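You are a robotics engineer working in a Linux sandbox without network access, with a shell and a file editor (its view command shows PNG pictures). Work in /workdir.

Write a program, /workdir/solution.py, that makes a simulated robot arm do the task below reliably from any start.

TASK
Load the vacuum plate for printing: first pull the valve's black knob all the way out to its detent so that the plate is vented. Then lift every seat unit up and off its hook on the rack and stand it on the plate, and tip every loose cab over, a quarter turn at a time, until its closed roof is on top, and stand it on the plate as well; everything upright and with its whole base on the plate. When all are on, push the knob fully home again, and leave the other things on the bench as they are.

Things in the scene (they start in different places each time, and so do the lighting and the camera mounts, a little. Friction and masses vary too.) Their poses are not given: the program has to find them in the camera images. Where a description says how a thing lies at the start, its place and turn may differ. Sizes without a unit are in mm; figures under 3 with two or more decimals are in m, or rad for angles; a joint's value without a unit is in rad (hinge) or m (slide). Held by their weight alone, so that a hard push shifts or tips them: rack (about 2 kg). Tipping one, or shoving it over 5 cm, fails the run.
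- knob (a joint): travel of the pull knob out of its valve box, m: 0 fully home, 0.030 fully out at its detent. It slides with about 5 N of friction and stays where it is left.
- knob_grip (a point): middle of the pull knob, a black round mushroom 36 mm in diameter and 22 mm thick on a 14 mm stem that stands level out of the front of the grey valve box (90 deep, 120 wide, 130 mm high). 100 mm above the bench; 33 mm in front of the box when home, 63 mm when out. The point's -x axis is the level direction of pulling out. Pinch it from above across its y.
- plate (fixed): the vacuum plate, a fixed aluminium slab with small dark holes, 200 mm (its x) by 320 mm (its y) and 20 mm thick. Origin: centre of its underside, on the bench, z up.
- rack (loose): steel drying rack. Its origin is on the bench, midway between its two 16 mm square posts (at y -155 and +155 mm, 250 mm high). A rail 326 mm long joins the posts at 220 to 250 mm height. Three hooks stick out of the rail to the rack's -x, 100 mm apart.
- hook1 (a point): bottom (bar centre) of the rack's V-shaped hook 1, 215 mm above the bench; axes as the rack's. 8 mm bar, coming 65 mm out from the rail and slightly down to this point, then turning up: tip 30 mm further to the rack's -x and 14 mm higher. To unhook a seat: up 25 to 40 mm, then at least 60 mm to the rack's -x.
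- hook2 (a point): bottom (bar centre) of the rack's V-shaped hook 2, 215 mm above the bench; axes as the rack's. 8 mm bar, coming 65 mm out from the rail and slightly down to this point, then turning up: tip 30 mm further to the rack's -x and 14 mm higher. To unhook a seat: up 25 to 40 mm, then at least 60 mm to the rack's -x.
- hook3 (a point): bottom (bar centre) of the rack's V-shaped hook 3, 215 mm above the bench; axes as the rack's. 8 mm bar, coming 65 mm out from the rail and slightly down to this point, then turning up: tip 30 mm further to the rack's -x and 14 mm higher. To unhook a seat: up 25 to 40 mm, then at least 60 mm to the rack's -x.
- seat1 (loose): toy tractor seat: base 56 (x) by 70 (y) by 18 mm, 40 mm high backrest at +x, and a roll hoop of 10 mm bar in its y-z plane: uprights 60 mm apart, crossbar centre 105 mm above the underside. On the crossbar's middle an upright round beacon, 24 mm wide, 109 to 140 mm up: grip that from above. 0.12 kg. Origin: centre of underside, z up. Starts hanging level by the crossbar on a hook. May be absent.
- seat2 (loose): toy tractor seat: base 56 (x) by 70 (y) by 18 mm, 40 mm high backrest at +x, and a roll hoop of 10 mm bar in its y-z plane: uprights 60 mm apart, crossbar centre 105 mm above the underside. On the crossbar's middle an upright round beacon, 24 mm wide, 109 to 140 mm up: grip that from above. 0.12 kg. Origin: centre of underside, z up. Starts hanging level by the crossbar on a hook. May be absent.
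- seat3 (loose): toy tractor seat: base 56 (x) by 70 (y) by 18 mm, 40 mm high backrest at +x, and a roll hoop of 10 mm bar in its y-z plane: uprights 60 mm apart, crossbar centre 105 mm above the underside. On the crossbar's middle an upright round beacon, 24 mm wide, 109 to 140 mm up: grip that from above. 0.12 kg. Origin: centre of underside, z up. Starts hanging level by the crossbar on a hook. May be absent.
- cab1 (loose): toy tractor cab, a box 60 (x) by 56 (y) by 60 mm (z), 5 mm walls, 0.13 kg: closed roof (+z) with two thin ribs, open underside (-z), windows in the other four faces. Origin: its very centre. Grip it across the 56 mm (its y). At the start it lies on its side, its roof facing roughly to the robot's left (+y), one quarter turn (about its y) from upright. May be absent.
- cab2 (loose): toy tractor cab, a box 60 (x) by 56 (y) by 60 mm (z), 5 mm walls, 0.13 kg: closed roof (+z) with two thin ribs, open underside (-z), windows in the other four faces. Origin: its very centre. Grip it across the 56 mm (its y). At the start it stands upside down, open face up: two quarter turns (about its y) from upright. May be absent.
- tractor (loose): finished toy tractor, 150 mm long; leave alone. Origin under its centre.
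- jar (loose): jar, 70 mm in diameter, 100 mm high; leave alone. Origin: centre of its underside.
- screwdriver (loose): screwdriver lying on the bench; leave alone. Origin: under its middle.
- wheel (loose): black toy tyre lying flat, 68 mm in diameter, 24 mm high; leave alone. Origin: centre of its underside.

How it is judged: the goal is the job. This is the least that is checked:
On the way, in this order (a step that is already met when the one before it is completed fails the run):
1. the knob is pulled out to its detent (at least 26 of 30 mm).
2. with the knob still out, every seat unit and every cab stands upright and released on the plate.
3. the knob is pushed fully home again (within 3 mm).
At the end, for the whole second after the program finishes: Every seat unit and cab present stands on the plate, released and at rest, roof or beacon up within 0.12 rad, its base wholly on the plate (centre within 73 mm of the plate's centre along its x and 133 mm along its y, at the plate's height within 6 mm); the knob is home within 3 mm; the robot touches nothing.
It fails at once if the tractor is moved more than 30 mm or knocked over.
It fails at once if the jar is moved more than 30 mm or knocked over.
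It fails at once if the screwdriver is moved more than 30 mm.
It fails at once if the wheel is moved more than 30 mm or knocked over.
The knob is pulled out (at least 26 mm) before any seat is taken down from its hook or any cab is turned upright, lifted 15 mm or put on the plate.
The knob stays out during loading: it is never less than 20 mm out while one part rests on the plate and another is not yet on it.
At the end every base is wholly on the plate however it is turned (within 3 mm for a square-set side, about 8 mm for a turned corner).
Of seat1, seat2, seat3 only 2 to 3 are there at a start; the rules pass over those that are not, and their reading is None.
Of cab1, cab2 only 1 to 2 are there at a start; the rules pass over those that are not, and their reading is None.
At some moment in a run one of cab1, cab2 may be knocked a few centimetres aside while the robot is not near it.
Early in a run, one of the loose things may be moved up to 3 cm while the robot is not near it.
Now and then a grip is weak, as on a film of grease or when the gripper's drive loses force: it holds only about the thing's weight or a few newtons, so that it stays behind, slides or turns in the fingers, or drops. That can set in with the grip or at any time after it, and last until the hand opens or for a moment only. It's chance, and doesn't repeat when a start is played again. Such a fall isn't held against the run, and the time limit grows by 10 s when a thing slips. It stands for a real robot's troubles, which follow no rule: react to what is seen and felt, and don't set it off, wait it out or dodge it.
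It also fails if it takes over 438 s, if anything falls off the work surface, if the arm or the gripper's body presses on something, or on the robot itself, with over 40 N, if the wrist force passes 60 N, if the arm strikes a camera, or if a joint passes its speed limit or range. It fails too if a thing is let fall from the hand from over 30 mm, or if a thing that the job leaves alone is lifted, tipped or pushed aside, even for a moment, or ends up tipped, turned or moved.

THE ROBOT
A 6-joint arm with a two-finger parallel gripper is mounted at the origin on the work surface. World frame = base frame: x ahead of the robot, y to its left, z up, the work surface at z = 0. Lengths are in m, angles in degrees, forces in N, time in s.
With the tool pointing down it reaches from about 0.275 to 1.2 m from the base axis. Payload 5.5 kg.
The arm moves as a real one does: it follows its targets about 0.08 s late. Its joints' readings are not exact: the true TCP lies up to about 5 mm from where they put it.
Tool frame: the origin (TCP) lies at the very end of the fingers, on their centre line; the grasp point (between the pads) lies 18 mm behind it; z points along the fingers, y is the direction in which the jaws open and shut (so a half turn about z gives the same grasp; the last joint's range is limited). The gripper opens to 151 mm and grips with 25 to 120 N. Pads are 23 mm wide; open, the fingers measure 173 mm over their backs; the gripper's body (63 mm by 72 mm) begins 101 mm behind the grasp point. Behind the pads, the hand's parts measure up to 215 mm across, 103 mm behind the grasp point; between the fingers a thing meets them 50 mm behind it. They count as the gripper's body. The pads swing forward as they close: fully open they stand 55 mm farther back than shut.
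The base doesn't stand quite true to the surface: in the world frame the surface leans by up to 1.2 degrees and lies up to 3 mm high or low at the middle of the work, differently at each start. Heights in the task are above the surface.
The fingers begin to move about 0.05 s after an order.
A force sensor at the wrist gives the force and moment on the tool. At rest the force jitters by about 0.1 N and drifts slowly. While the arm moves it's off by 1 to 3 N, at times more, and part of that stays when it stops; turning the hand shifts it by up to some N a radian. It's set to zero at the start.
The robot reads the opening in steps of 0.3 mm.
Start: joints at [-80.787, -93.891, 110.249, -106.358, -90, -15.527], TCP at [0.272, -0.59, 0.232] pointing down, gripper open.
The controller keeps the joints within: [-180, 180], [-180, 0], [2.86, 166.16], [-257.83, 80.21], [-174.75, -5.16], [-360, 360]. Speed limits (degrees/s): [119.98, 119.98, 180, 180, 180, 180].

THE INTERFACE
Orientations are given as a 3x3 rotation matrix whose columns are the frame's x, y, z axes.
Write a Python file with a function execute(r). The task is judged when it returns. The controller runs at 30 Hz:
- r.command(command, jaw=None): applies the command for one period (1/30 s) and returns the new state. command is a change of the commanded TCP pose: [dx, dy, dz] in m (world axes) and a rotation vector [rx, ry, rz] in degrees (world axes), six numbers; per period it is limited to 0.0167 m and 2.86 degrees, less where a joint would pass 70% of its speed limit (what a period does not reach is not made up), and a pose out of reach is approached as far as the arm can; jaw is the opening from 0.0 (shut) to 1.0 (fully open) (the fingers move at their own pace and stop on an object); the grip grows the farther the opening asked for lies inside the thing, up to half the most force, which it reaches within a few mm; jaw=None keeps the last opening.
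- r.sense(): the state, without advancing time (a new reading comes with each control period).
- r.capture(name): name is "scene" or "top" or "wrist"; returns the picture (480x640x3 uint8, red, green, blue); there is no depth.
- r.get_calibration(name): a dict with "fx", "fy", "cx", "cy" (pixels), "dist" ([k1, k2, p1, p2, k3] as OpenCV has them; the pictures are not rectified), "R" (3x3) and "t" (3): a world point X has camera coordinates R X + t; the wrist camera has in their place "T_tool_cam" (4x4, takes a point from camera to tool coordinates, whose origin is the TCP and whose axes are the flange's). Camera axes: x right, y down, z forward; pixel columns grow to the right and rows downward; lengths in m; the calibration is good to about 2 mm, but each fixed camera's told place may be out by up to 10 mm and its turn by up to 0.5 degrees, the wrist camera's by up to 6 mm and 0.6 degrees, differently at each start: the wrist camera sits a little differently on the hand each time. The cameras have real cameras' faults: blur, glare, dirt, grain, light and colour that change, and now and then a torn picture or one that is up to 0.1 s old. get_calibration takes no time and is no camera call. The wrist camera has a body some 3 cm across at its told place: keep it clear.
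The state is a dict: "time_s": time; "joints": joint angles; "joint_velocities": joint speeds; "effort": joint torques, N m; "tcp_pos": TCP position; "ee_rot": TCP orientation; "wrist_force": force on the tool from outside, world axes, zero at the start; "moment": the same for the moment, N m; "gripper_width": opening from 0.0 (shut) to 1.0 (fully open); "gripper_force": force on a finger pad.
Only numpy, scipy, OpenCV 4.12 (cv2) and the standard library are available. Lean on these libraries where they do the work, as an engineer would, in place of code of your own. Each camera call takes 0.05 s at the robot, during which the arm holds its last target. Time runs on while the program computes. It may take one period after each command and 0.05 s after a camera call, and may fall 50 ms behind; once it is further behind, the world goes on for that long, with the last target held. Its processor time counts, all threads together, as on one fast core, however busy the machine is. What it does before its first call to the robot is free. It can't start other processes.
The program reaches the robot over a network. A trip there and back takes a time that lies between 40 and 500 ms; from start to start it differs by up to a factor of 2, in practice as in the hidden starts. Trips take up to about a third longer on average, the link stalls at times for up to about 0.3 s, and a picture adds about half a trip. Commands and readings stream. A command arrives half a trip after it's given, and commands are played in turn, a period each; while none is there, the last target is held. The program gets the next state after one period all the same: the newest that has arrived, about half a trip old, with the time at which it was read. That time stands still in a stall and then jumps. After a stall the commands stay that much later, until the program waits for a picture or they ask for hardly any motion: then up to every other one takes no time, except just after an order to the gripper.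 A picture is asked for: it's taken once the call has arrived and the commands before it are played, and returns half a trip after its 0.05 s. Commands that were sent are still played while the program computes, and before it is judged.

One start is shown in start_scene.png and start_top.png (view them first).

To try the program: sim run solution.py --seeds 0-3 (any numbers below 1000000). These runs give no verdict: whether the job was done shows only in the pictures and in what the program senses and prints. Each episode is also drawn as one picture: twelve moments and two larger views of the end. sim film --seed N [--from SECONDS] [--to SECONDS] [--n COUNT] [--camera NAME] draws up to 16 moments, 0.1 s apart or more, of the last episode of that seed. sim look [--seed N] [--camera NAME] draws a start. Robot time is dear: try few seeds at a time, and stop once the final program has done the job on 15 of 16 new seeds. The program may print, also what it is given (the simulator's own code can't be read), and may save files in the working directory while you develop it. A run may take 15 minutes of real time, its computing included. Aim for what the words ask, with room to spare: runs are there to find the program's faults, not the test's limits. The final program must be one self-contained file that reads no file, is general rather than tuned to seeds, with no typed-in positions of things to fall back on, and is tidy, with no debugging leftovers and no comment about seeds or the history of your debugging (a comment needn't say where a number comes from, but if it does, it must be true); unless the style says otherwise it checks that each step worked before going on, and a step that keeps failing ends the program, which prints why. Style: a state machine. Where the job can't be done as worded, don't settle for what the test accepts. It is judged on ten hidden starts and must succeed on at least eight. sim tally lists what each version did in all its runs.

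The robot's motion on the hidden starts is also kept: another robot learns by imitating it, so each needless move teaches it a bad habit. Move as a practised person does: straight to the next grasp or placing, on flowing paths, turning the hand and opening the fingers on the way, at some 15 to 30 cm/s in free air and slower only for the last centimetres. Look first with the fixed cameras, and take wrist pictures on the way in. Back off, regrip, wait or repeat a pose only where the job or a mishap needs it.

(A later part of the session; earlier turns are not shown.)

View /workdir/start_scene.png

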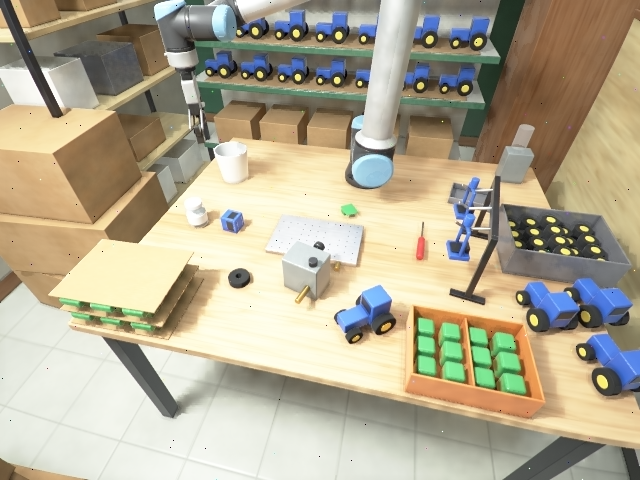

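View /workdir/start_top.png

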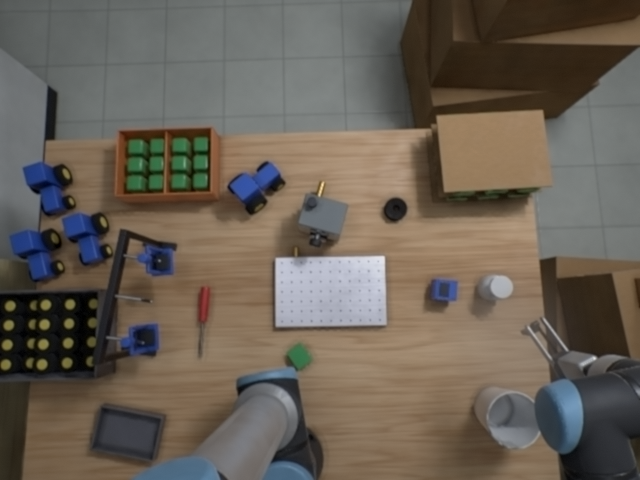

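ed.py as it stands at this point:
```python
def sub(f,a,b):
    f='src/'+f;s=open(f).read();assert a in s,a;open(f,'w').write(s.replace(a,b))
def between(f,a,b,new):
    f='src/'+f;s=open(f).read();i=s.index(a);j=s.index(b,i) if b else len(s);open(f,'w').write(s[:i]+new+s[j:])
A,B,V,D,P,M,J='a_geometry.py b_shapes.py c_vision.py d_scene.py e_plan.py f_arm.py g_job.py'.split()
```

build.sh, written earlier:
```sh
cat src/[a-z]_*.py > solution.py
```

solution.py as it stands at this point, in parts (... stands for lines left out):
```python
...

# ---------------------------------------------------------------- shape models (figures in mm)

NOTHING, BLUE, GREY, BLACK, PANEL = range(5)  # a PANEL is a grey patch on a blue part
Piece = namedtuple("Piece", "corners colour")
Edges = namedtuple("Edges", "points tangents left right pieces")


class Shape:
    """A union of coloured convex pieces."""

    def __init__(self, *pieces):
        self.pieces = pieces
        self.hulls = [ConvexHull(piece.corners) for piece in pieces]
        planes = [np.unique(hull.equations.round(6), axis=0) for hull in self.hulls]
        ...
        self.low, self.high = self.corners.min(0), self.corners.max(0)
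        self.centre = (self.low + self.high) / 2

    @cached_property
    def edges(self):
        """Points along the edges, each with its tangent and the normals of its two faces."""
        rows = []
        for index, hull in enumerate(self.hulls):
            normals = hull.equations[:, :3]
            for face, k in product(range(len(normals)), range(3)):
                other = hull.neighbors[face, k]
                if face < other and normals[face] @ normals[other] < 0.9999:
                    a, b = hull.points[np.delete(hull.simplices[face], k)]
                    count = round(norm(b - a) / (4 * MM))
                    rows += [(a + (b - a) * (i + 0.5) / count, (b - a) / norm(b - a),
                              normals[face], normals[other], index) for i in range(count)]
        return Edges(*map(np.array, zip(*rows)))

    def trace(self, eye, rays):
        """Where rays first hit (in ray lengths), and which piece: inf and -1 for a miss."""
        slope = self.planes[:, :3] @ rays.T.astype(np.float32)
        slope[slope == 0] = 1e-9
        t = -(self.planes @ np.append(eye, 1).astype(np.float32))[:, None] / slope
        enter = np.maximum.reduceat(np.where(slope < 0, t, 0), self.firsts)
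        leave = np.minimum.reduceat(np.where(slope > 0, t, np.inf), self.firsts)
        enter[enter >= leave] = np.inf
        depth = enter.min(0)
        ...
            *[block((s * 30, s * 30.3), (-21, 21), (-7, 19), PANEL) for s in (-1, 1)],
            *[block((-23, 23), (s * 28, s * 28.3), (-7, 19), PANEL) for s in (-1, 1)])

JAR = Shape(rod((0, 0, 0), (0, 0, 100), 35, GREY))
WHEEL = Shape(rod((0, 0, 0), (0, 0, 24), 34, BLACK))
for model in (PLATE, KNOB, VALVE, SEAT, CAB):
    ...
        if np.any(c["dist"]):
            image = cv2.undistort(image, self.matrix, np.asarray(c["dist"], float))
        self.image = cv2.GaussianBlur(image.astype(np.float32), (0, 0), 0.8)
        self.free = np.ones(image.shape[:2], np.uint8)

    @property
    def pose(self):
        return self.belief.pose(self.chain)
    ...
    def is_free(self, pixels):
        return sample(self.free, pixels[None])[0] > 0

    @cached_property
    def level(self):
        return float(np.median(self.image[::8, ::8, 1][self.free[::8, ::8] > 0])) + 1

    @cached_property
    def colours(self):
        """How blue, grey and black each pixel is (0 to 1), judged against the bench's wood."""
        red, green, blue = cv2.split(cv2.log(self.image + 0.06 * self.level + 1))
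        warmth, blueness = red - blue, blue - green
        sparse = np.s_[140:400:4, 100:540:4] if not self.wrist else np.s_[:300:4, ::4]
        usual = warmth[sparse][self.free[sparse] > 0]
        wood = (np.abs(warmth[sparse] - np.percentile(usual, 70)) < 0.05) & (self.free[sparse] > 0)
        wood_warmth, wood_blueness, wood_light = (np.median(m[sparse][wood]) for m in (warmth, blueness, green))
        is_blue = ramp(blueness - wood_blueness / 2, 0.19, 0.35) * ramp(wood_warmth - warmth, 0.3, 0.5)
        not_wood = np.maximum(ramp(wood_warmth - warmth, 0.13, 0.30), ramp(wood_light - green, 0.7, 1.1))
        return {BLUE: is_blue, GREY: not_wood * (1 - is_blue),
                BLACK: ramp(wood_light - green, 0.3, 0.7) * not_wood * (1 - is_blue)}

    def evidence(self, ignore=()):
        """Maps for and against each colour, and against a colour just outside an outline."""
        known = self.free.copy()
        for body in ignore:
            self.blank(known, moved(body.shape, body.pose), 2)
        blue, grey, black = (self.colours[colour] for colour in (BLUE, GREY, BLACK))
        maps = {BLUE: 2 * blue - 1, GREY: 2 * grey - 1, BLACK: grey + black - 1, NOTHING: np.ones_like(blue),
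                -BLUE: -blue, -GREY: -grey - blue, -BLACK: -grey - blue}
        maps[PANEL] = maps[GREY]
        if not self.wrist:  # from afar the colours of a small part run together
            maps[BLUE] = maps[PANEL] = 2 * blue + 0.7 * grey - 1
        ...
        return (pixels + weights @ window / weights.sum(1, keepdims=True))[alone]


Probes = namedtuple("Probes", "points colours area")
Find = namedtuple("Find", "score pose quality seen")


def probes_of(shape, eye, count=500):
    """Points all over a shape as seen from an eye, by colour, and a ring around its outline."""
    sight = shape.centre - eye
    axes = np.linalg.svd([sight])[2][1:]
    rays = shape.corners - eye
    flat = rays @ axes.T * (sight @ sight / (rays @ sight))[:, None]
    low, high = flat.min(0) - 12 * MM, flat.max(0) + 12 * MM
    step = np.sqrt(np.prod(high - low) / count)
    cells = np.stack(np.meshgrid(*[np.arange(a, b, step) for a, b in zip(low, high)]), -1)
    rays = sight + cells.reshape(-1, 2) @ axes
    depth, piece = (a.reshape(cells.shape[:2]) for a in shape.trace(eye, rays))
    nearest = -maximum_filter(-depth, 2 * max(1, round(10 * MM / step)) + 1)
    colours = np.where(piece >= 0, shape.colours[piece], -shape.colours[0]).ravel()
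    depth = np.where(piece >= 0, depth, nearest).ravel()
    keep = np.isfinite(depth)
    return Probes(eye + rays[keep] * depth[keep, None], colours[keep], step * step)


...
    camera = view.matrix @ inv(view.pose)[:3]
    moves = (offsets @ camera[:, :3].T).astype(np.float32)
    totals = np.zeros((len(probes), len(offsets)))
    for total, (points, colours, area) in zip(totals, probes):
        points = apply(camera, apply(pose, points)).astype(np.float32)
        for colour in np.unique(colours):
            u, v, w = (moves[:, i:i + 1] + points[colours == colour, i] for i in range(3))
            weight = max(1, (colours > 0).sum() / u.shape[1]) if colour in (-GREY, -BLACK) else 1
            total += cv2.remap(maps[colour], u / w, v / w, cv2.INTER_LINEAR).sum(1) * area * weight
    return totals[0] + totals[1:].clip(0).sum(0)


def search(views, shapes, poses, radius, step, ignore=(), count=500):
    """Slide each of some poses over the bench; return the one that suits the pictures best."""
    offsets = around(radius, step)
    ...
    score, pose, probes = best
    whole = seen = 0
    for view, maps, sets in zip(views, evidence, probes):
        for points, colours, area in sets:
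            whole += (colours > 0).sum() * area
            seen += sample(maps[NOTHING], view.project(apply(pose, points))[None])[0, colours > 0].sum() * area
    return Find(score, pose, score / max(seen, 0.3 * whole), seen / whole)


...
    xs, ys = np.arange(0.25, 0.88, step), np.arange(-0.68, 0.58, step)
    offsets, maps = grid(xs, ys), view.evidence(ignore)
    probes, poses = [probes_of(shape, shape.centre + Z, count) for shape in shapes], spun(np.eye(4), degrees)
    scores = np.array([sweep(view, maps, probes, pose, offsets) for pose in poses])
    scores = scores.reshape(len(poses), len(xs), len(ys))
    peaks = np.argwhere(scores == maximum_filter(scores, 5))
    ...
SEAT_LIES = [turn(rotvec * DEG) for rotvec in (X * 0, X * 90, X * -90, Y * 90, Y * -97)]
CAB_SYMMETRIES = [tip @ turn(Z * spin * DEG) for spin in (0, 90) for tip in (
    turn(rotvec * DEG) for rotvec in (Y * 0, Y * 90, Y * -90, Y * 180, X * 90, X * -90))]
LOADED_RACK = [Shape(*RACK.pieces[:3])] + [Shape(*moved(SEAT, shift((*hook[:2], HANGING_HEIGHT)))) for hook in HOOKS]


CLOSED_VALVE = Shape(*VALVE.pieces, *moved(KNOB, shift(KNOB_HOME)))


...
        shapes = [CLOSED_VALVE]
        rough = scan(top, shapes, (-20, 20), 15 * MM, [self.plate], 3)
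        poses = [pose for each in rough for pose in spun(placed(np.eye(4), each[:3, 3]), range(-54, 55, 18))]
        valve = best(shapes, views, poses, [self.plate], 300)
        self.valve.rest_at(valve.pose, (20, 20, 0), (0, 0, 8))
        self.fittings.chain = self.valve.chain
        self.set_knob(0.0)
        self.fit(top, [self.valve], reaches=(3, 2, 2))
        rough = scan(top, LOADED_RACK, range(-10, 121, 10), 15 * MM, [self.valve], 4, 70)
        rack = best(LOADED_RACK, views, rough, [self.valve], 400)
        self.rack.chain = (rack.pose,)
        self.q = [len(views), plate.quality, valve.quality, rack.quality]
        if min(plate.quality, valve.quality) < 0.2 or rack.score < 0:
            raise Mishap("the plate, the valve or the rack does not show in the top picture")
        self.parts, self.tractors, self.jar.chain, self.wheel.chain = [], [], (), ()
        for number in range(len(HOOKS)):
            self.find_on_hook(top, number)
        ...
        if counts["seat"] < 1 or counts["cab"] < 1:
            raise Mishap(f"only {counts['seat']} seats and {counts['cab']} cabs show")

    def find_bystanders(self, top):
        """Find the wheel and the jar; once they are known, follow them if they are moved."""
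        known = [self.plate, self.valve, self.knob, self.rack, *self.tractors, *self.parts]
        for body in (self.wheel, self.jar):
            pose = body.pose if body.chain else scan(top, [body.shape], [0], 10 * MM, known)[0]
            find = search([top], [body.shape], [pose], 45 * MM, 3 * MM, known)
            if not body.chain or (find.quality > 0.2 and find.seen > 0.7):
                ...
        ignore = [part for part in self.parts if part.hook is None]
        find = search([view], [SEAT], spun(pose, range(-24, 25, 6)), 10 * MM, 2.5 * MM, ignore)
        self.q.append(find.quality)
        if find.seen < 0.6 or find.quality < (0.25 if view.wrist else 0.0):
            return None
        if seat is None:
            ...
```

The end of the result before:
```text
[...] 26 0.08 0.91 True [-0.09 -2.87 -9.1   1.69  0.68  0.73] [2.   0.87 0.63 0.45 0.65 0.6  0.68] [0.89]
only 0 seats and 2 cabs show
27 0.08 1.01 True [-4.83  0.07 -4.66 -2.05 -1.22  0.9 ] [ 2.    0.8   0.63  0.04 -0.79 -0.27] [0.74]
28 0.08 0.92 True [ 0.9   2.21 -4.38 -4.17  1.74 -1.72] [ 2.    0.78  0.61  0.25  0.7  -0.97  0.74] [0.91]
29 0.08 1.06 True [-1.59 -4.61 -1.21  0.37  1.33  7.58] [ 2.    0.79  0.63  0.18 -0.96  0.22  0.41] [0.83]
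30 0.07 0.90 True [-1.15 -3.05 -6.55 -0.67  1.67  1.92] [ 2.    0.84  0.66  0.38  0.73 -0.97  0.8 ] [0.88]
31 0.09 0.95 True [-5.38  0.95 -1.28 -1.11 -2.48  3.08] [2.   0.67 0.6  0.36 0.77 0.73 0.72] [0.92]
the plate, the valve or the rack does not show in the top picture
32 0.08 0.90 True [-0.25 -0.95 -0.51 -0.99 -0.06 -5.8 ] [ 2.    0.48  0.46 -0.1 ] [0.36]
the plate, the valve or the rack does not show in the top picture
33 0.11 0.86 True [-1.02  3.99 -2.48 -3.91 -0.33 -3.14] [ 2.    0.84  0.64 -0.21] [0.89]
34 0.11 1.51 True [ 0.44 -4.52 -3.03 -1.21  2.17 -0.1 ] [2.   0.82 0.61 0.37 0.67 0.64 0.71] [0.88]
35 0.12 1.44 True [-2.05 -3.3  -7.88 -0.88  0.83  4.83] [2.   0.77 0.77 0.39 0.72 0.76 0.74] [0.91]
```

```bash
cd /workdir; python3 - <<'E'
from ed import *
sub(B,'''    """A union of coloured convex pieces."""

    def __init__(self, *pieces):
        self.pieces = pieces''','''    """A union of coloured convex pieces; `alone` says how much bare wood to expect around it."""

    def __init__(self, *pieces, alone=1.0):
        self.pieces, self.alone = pieces, alone''')
sub(V,'"points colours area"','"points colours areas"')
sub(V,'''    return Probes(eye + rays[keep] * depth[keep, None], colours[keep], step * step)''','''    colours = colours[keep]
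    ring_weight = 1 if shape.colours[0] == BLUE else shape.alone * (colours > 0).sum() / (colours < 0).sum()
    return Probes(eye + rays[keep] * depth[keep, None], colours, step * step * np.where(colours > 0, 1, ring_weight))''')
between(V,"            weight = max(1,","    return totals[0]","""            total += cv2.remap(maps[colour], u / w, v / w, cv2.INTER_LINEAR) @ areas[colours == colour]
""")
sub(V,"(points, colours, area) in","(points, colours, areas) in")
between(V,"        for points, colours, area in sets","    return Find","""        for points, colours, areas in sets:
            whole += areas @ (colours > 0)
            seen += areas @ ((colours > 0) * sample(maps[NOTHING], view.project(apply(pose, points))[None])[0])
""")
sub(D,"[Shape(*RACK.pieces[:3])]","[Shape(*RACK.pieces[:3], alone=0.4)]")
sub(D,"Shape(*VALVE.pieces, *moved(KNOB, shift(KNOB_HOME)))","Shape(*VALVE.pieces, *moved(KNOB, shift(KNOB_HOME)), alone=0.8)")
sub(D,"(0.25 if view.wrist else 0.0)","(0.25 if view.wrist else -0.1)")
between(D,"        valve = best(shapes","        rough = scan(top, LOADED",'''        finds = sorted((search(views, shapes, spun(pose, (-6, 0, 6)), 18 * MM, 6 * MM, [self.plate], 300)
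                        for pose in poses), key=lambda find: -find.score)
        valve = max(finds[:4], key=lambda find: self.place_valve(top, find.pose, trial=True) + find.quality)
        self.place_valve(top, valve.pose)
''')
sub(D,"    def find_bystanders",'''    def place_valve(self, top, pose, trial=False):
        """Fit the valve to the top picture from a rough pose; return how well it fits."""
        pose = search([top], [CLOSED_VALVE], [pose], 12 * MM, 3 * MM, [self.plate]).pose
        self.fittings.chain = self.valve.rest_at(pose, (20, 20, 0), (0, 0, 8)).chain
        self.set_knob(0.0)
        self.fit(top, [self.valve], reaches=(4, 3, 2), least=np.inf if trial else 0.5)
        return self.support[0]

    def find_bystanders''')
E
sh build.sh; python3 t1.py 0 36 > d/log; grep -v "^  " d/log | cut -c1-14,55-; python3 -c "
import cv2;i=cv2.imread('d/z.png');import numpy as np
T=[i[290*(k//3):290*(k//3+1),560*(k%3)+40:560*(k%3)+530] for k in (2,3,4,9,11,12,14,19,20,23,24,26,27,28,29,32,33,34,8,1)]
cv2.imwrite('d/z.png',np.vstack([np.hstack(T[k:k+4]) for k in range(0,20,4)]))"
```

View /workdir/d/z.png

```text
ik 1.332267629
0 0.16 1.69 Tr [ 2.    0.81  0.65  0.35  0.7  -0.97  0.59] [0.84]
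1 0.11 1.07 Tr [ 1.    0.78  0.66  0.16 -0.84  0.53  0.53] [0.81]
2 0.11 1.50 Tr [ 2.    0.8   0.54  0.3  -1.    0.4   0.62] [0.94]
the plate, thetop picture
3 0.09 1.44 Tr [2.   0.73 0.12 0.27] [0.77]
4 0.11 1.27 Tr [ 2.    0.7   0.43  0.38  0.54 -1.    0.63] [0.86]
5 0.11 1.55 Tr [2.   0.83 0.42 0.38 0.67 0.67 0.62] [0.67]
6 0.11 1.51 Tr [ 2.    0.73  0.72  0.46  0.63  0.65 -0.78] [0.89]
7 0.12 1.61 Tr [ 2.    0.8   0.64  0.38  0.74  0.7  -0.83] [0.81]
8 0.11 1.18 Tr [ 2.    0.84  0.44  0.3   0.36  0.31 -0.69] [0.87]
the plate, thetop picture
9 0.10 1.08 Tr [2.   0.75 0.15 0.55] [0.63]
10 0.11 1.35 T] [2.   0.56 0.37 0.42 0.75 0.74 0.68] [0.85]
11 0.12 1.58 T] [2.   0.79 0.64 0.17 0.3  0.28 0.05] [0.81]
only 0 seats a
12 0.12 1.60 T] [ 2.    0.55  0.47  0.18 -0.51 -0.51 -0.59] [0.84]
13 0.11 1.59 T] [2.   0.84 0.66 0.48 0.71 0.73 0.77] [0.88]
14 0.12 1.59 T] [ 2.    0.69  0.53  0.47  0.63  0.66 -0.7 ] [0.83]
15 0.13 1.59 T] [2.   0.79 0.55 0.51 0.68 0.71 0.73] [0.86]
16 0.12 1.59 T] [ 2.    0.87  0.5   0.48  0.74 -0.99  0.5 ] [0.88]
17 0.17 1.13 T] [ 1.    0.72  0.64  0.34 -0.98  0.55  0.56] [0.9]
18 0.09 1.24 T] [ 2.    0.82  0.66  0.26 -0.98  0.79  0.79] [0.76]
19 0.09 1.06 T] [ 2.    0.77  0.36  0.41  0.72  0.7  -0.9 ] [0.94]
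20 0.10 1.16 T] [2.   0.77 0.32 0.56 0.76 0.82 0.79] [0.73]
21 0.09 1.13 T] [2.   0.76 0.56 0.45 0.58 0.56 0.54] [0.66]
22 0.08 1.16 T] [2.   0.64 0.76 0.47 0.67 0.65 0.7 ] [0.83]
23 0.09 1.33 T] [2.   0.77 0.56 0.57 0.7  0.69 0.69] [0.83]
24 0.09 1.09 T] [ 2.    0.77  0.6   0.31  0.33 -0.94  0.25] [0.88]
25 0.11 1.50 T] [2.   0.75 0.32 0.44 0.77 0.75 0.76] [0.8]
26 0.11 1.35 T] [2.   0.87 0.56 0.51 0.65 0.6  0.67] [0.87]
27 0.10 1.06 T] [ 2.    0.8   0.59  0.49 -0.88  0.69  0.7 ] [0.83]
28 0.08 1.02 T] [ 2.    0.78  0.62  0.42  0.7  -0.97  0.74] [0.91]
29 0.09 1.05 T] [ 2.    0.79  0.53  0.24 -0.96  0.22  0.41] [0.83]
30 0.08 1.06 T] [ 2.    0.84  0.52  0.47  0.73 -0.97  0.8 ] [0.89]
31 0.10 1.10 T] [2.   0.67 0.49 0.45 0.77 0.73 0.72] [0.92]
32 0.09 1.17 T] [ 2.    0.48  0.4   0.22 -0.09 -0.83 -0.05] [0.78]
33 0.13 1.11 T] [ 2.    0.84  0.47  0.34 -0.89  0.64  0.69] [0.92]
34 0.08 1.11 T] [2.   0.82 0.64 0.53 0.67 0.64 0.7 ] [0.88]
35 0.11 1.04 T] [2.   0.77 0.47 0.49 0.73 0.74 0.76] [0.91]
```

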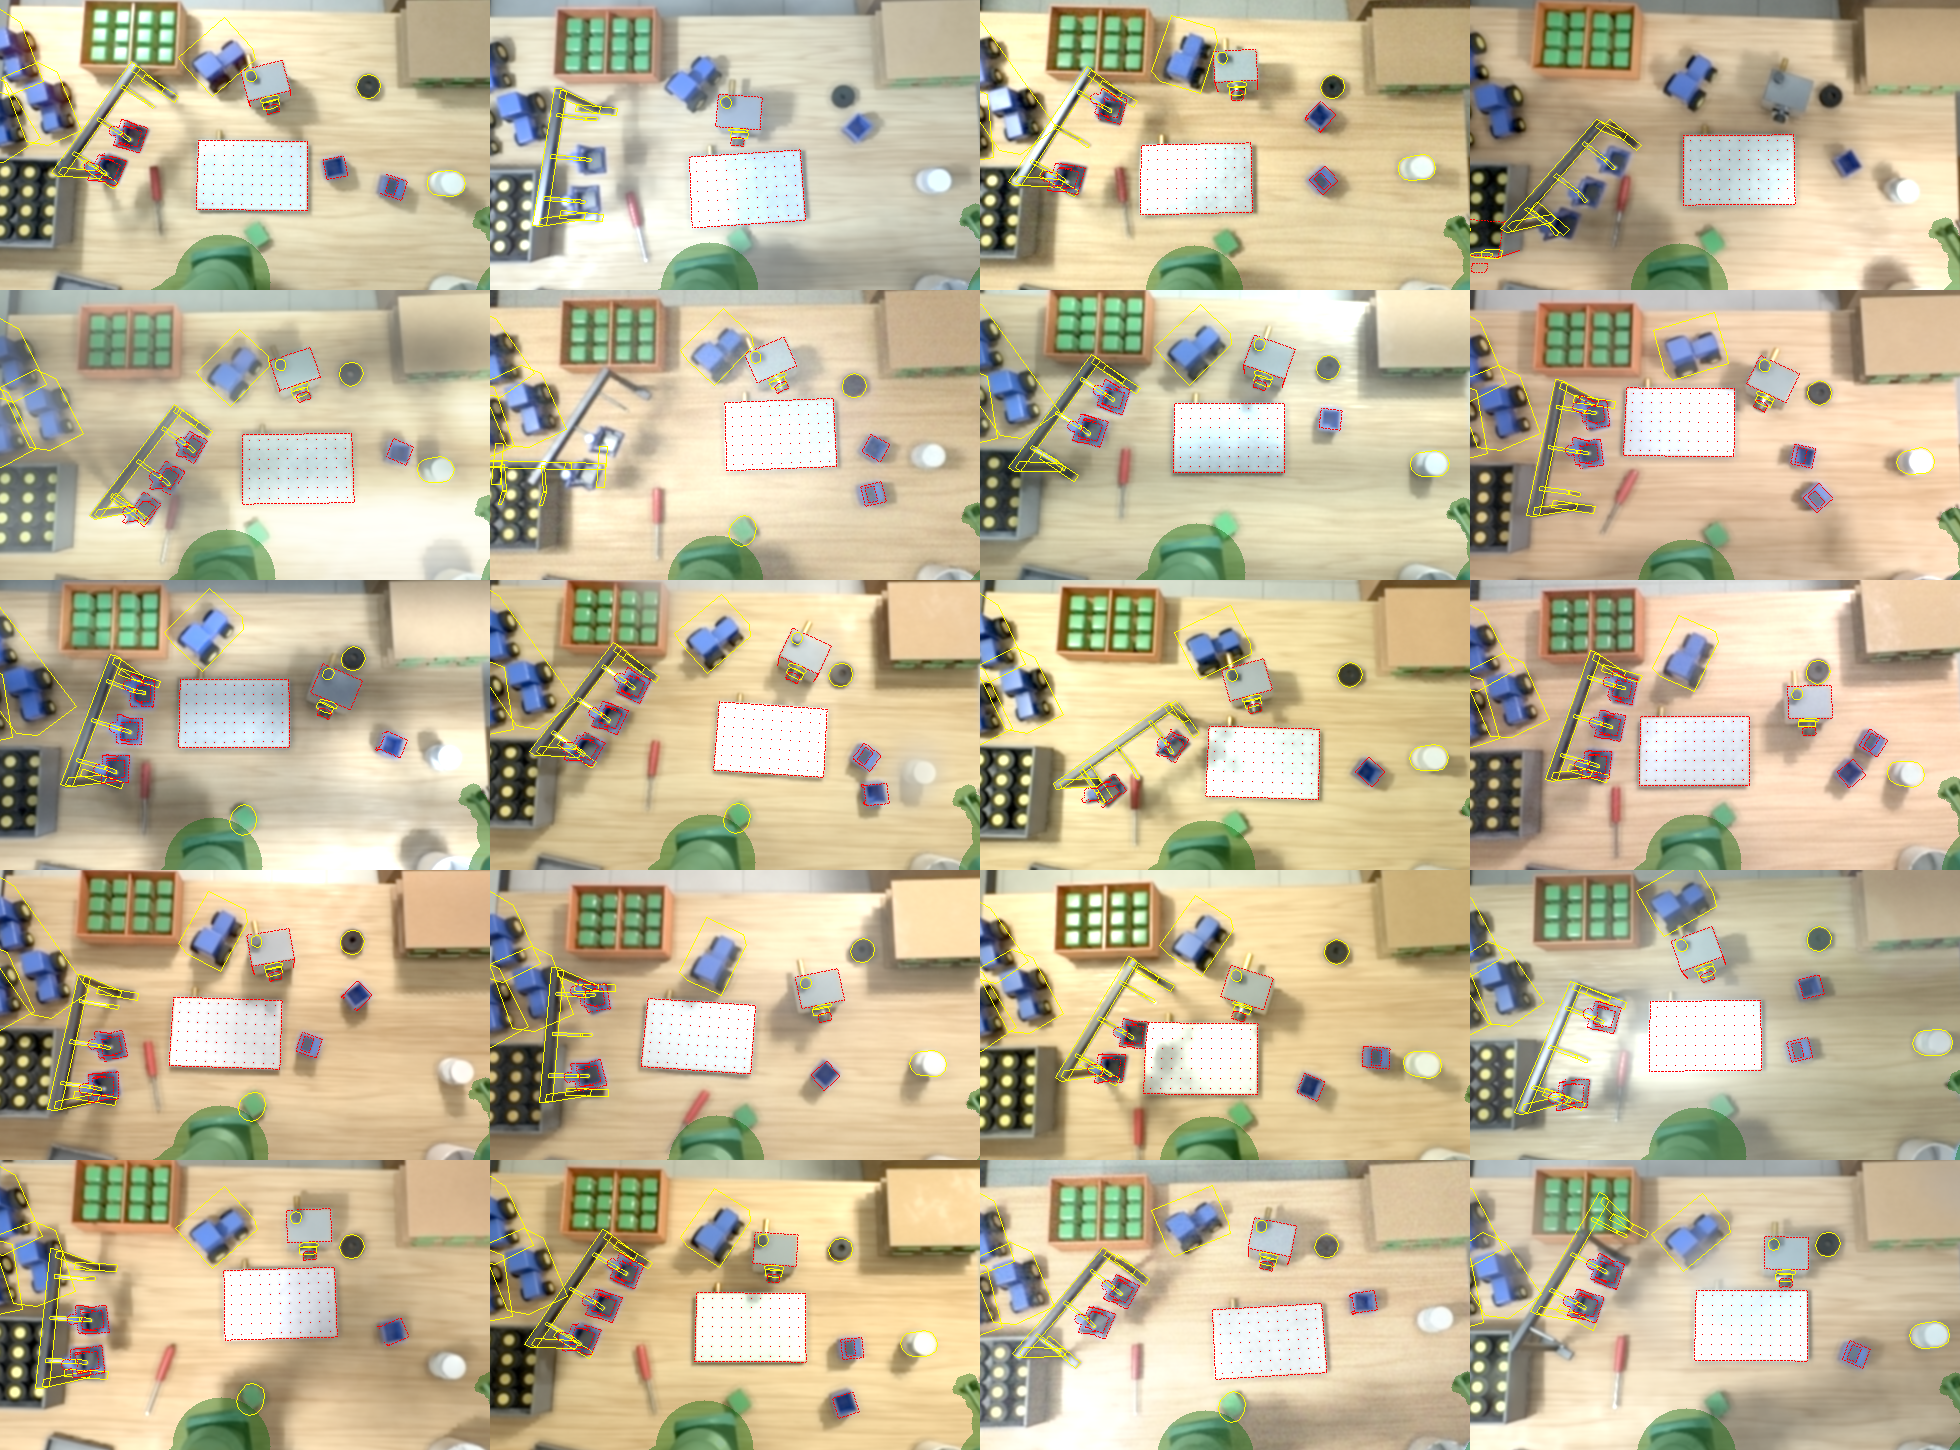

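```bash
cd /workdir; python3 - <<'E'
from ed import *
sub(B,"NOTHING, BLUE, GREY, BLACK, PANEL = range(5)","NOTHING, BLUE, GREY, BLACK, WHITE, PANEL = range(6)")
sub(B,"(0, 0, 100), 35, GREY","(0, 0, 100), 35, WHITE")
between(V,"        return {BLUE: is_blue, GREY","    def evidence","""        is_grey = not_wood * (1 - is_blue) * (1 - ramp(green - np.maximum(red, blue), 0.15, 0.3))
        return {BLUE: is_blue, GREY: is_grey, BLACK: is_grey * ramp(wood_light - green, 0.3, 0.7),
                WHITE: is_grey * ramp(green - wood_light, -0.4, -0.1)}

""")
between(V,"        blue, grey, black =","        if not self.wrist","""        blue, grey, black, white = (self.colours[colour] for colour in (BLUE, GREY, BLACK, WHITE))
        maps = {NOTHING: np.ones_like(blue), BLUE: 2 * blue - 1, GREY: 2 * grey - 1, PANEL: 2 * grey - 1,
                BLACK: grey + black - 1, WHITE: grey + white - 1,
                -BLUE: -blue, -GREY: -grey - blue, -BLACK: -grey - blue, -WHITE: -white}
""")
sub(V,"def probes_of(shape, eye, count=500):","def probes_of(shape, eye, count, play):")
sub(V,'''and a ring around its outline."""''','''and a ring some play outside it."""''')
sub(V,"flat.min(0) - 12 * MM, flat.max(0) + 12 * MM","flat.min(0) - 12 * MM - play, flat.max(0) + 12 * MM + play")
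between(V,"    nearest = -maximum_filter","    colours = colours[keep]","""    inner = round(play / step)
    close, nearest = (-maximum_filter(-depth, 2 * n + 1) for n in (inner, inner + max(1, round(10 * MM / step))))
    colours = np.where(piece >= 0, shape.colours[piece], -shape.colours[0]).ravel()
    depth = np.where(piece >= 0, depth, np.where(np.isfinite(close), np.inf, nearest)).ravel()
    keep = np.isfinite(depth)
""")
sub(V,"(colours > 0).sum() / (colours < 0).sum()","(colours > 0).sum() / max(1, (colours < 0).sum())")
between(V,"def search(","def spun",'''def search(view, shapes, poses, radius, step, ignore=(), count=500):
    """Slide each of some poses over the bench; return the one that suits the picture best."""
    offsets, maps, eye = around(radius, step), view.evidence(ignore), view.pose[:3, 3]
    best = None
    for pose in poses:
        probes = [probes_of(shape, apply(inv(pose), eye), count, step / 2 + 2 * MM) for shape in shapes]
        scores = sweep(view, maps, probes, pose, offsets)
        if best is None or scores.max() > best[0]:
            best = scores.max(), shift(offsets[scores.argmax()]) @ pose, probes
    score, pose, probes = best
    points, colours, areas = (np.concatenate(column) for column in zip(*probes))
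    whole = areas @ (colours > 0)
    seen = areas @ ((colours > 0) * sample(maps[NOTHING], view.project(apply(pose, points))[None])[0])
    return Find(score, pose, score / max(seen, 0.3 * whole), seen / whole)


''')
between(V,"def scan(","    scores = np.array([sweep",'''def scan(view, shapes, degrees, xs, ys, ignore=(), keep=1, count=200):
    """The likeliest poses of upright shapes anywhere in a part of the bench."""
    step = 12 * MM
    xs, ys = np.arange(*xs, step), np.arange(*ys, step)
    offsets, maps, poses = grid(xs, ys), view.evidence(ignore), spun(np.eye(4), degrees)
    probes = [probes_of(shape, shape.centre + Z, count, step) for shape in shapes]
''')
between(V,"    def evidence(","    @cached_property\n    def spots",'''    @cached_property
    def votes(self):
        """Maps for and against each colour, and (under its negative) against it outside an outline."""
        blue, grey, black, white = (self.colours[colour] for colour in (BLUE, GREY, BLACK, WHITE))
        votes = {NOTHING: np.ones_like(blue), BLUE: 2 * blue - 1, GREY: 2 * grey - 1, PANEL: 2 * grey - 1,
                 BLACK: grey + black - 1, WHITE: grey + white - 1,
                 -BLUE: -blue, -GREY: -grey - blue, -BLACK: -grey - blue, -WHITE: -white}
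        if not self.wrist:  # from afar the colours of a small part run together
            votes[BLUE] = votes[PANEL] = np.minimum(3 * blue + 0.8 * grey - 1, 1)
        return votes

    def evidence(self, ignore):
        """The votes, with none where the robot or some bodies are."""
        key = tuple(body.pose.round(3).tobytes() for body in ignore)
        if key != self.last_evidence[0]:
            known = self.free.copy()
            for body in ignore:
                self.blank(known, moved(body.shape, body.pose), 2)
            self.last_evidence = key, {colour: values * known for colour, values in self.votes.items()}
        return self.last_evidence[1]

''')
sub(V,"        self.free = np.ones(image.shape[:2], np.uint8)\n","        self.free = np.ones(image.shape[:2], np.uint8)\n        self.last_evidence = None, None\n")
between(D,"        def best(","        self.parts, self.tractors, self.jar.chain",'''        def closer_look(shapes, pose, ignore):
            find = search(top, shapes, spun(pose, (-6, 0, 6)), 15 * MM, 5 * MM, ignore, 400)
            second = search(side, shapes, [find.pose], 30 * MM, 5 * MM, ignore, 900)
            return find._replace(quality=find.quality + 0.5 * second.quality)

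        rough = scan(top, [PLATE], range(-30, 31, 10), (0.3, 0.75), (-0.3, 0.3))[0]
        plate = search(top, [PLATE], spun(rough, range(-6, 7, 2)), 16 * MM, 4 * MM, count=2000)
        self.plate.rest_at(plate.pose, (20, 20, 0))
        self.fit(top, [self.plate], reaches=(4, 3, 2))
        x, y = self.plate.centre[:2]

        rough = scan(top, [CLOSED_VALVE], (-20, 0, 20), (x + 0.05, 0.88), (y - 0.5, y + 0.3), [self.plate], 3)
        finds = [closer_look([CLOSED_VALVE], pose, [self.plate])
                 for each in rough for pose in spun(placed(np.eye(4), each[:3, 3]), range(-36, 37, 18))]
        finds.sort(key=lambda find: -find.quality)
        valve = max(finds[:5], key=lambda find: self.place_valve(top, find.pose, trial=True) + 0.5 * find.quality)
        self.place_valve(top, valve.pose)

        rough = scan(top, LOADED_RACK, range(0, 111, 10), (0.3, 0.8), (y + 0.08, 0.55), [self.valve], 5, 100)
        rack = max((closer_look(LOADED_RACK, pose, [self.valve]) for pose in rough), key=lambda find: find.quality)
        rack = max((closer_look(LOADED_RACK, rack.pose @ shift(Y * along), [self.valve]) for along in (-0.1, 0, 0.1)),
                   key=lambda find: find.quality)
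        self.rack.chain = (search(top, LOADED_RACK, spun(rack.pose, range(-4, 5, 2)), 6 * MM, 2 * MM).pose,)
        self.q = [plate.quality, valve.quality, rack.quality]
        if min(plate.quality, valve.quality, rack.quality) < 0.1:
            raise Mishap("the plate, the valve or the rack does not show in the fixed cameras' pictures")
''')
sub(D,"scan(top, [body.shape], [0], 10 * MM, known)[0]","scan(top, [body.shape], [0], *right_side, known)[0]")
sub(D,"        for body in (self.wheel, self.jar):","        right_side = (0.28, 0.86), (-0.68, self.plate.centre[1])\n        for body in (self.wheel, self.jar):")
import re
for f in (D,J):
    s=open('src/'+f).read();s=re.sub(r"search\(\[(\w+)\]",r"search(\1",s);open('src/'+f,'w').write(s)
E
sh build.sh; python3 t1.py 0 36 > d/log; grep -v "^  " d/log | cut -c1-14,55-; cp d/z.png d/zall.png; python3 -c "
import cv2;i=cv2.imread('d/z.png');import numpy as np
T=[i[290*(k//3):290*(k//3+1),560*(k%3)+50:560*(k%3)+530] for k in range(36)]
cv2.imwrite('d/z.png',cv2.resize(np.vstack([np.hstack(T[k:k+4]) for k in range(0,36,4)]),None,fx=.85,fy=.85,interpolation=cv2.INTER_AREA))"
```

View /workdir/d/z.png

```text
ik 1.332267629
0 0.11 0.71 Tr [ 0.98  1.09  0.48  0.89 -0.97  0.76] [0.84]
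1 0.12 0.93 Tr [ 0.92  0.81  0.34  0.73  0.72 -0.76] [0.81]
2 0.11 0.91 Tr [ 0.98  1.16  0.4  -0.99  0.58  0.76] [0.95]
3 0.12 0.95 Tr [ 0.88  0.57  0.34 -0.88  0.6   0.66] [0.77]
4 0.12 0.94 Tr [ 0.99  1.03  0.44  0.7  -1.    0.78] [0.87]
5 0.12 0.92 Tr [0.96 1.12 0.48 0.84 0.77 0.74] [0.67]
6 0.11 0.84 Tr [ 0.99  1.26  0.62  0.83  0.8  -0.75] [0.89]
7 0.12 0.92 Tr [ 0.98  1.23  0.42  0.87  0.86 -0.81] [0.81]
8 0.12 0.93 Tr [ 0.96  1.04  0.43  0.59  0.53 -0.67] [0.87]
9 0.11 0.88 Tr [0.98 0.74 0.63 0.87 0.8  0.73] [0.85]
10 0.12 0.85 T] [0.7  0.98 0.59 0.9  0.88 0.84] [0.85]
11 0.11 0.89 T] [0.86 1.1  0.27 0.54 0.52 0.29] [0.79]
12 0.11 0.89 T] [ 0.85  1.04  0.27 -0.99  0.15  0.28] [0.84]
13 0.11 0.86 T] [0.96 1.14 0.7  0.86 0.85 0.87] [0.87]
14 0.12 0.87 T] [ 0.95  1.08  0.61  0.79  0.81 -0.68] [0.82]
15 0.11 0.79 T] [0.99 0.95 0.66 0.85 0.85 0.9 ] [0.84]
16 0.11 0.76 T] [ 0.98  1.    0.72  0.89 -0.98  0.7 ] [0.87]
17 0.11 0.77 T] [ 0.97  0.93  0.4  -0.99  0.74  0.69] [0.92]
18 0.11 0.81 T] [ 0.97  1.18  0.43 -0.97  0.93  0.93] [0.76]
19 0.10 0.75 T] [ 0.99  0.95  0.56  0.85  0.81 -0.91] [0.94]
20 0.11 0.79 T] [0.98 0.68 0.69 0.94 0.98 0.94] [0.73]
21 0.12 0.81 T] [0.98 1.15 0.61 0.71 0.69 0.66] [0.83]
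22 0.11 0.84 T] [0.93 1.24 0.82 0.79 0.75 0.85] [0.83]
23 0.11 0.82 T] [0.98 1.08 0.79 0.87 0.83 0.83] [0.83]
24 0.10 0.81 T] [ 1.    1.12  0.4   0.44 -0.93  0.35] [0.88]
25 0.10 0.81 T] [0.9  0.96 0.55 0.87 0.81 0.82] [0.85]
26 0.11 0.81 T] [0.97 1.1  0.75 0.82 0.76 0.83] [0.86]
27 0.11 0.78 T] [ 0.99  1.19  0.65 -0.89  0.8   0.85] [0.81]
28 0.11 0.75 T] [ 0.98  1.17  0.65  0.84 -0.97  0.87] [0.91]
29 0.12 0.79 T] [ 0.9   1.12  0.33 -0.96  0.38  0.53] [0.89]
30 0.12 0.81 T] [ 0.98  1.07  0.65  0.91 -0.96  0.92] [0.88]
31 0.12 0.87 T] [0.93 1.11 0.61 0.92 0.88 0.85] [0.91]
32 0.11 0.81 T] [ 0.63  0.97  0.39  0.11 -0.8   0.15] [0.75]
33 0.11 0.67 T] [ 0.99  1.09  0.48 -0.87  0.79  0.85] [0.92]
34 0.10 0.72 T] [0.98 1.15 0.82 0.81 0.8  0.82] [0.88]
35 0.10 0.92 T] [0.98 0.99 0.6  0.87 0.88 0.87] [0.91]
```

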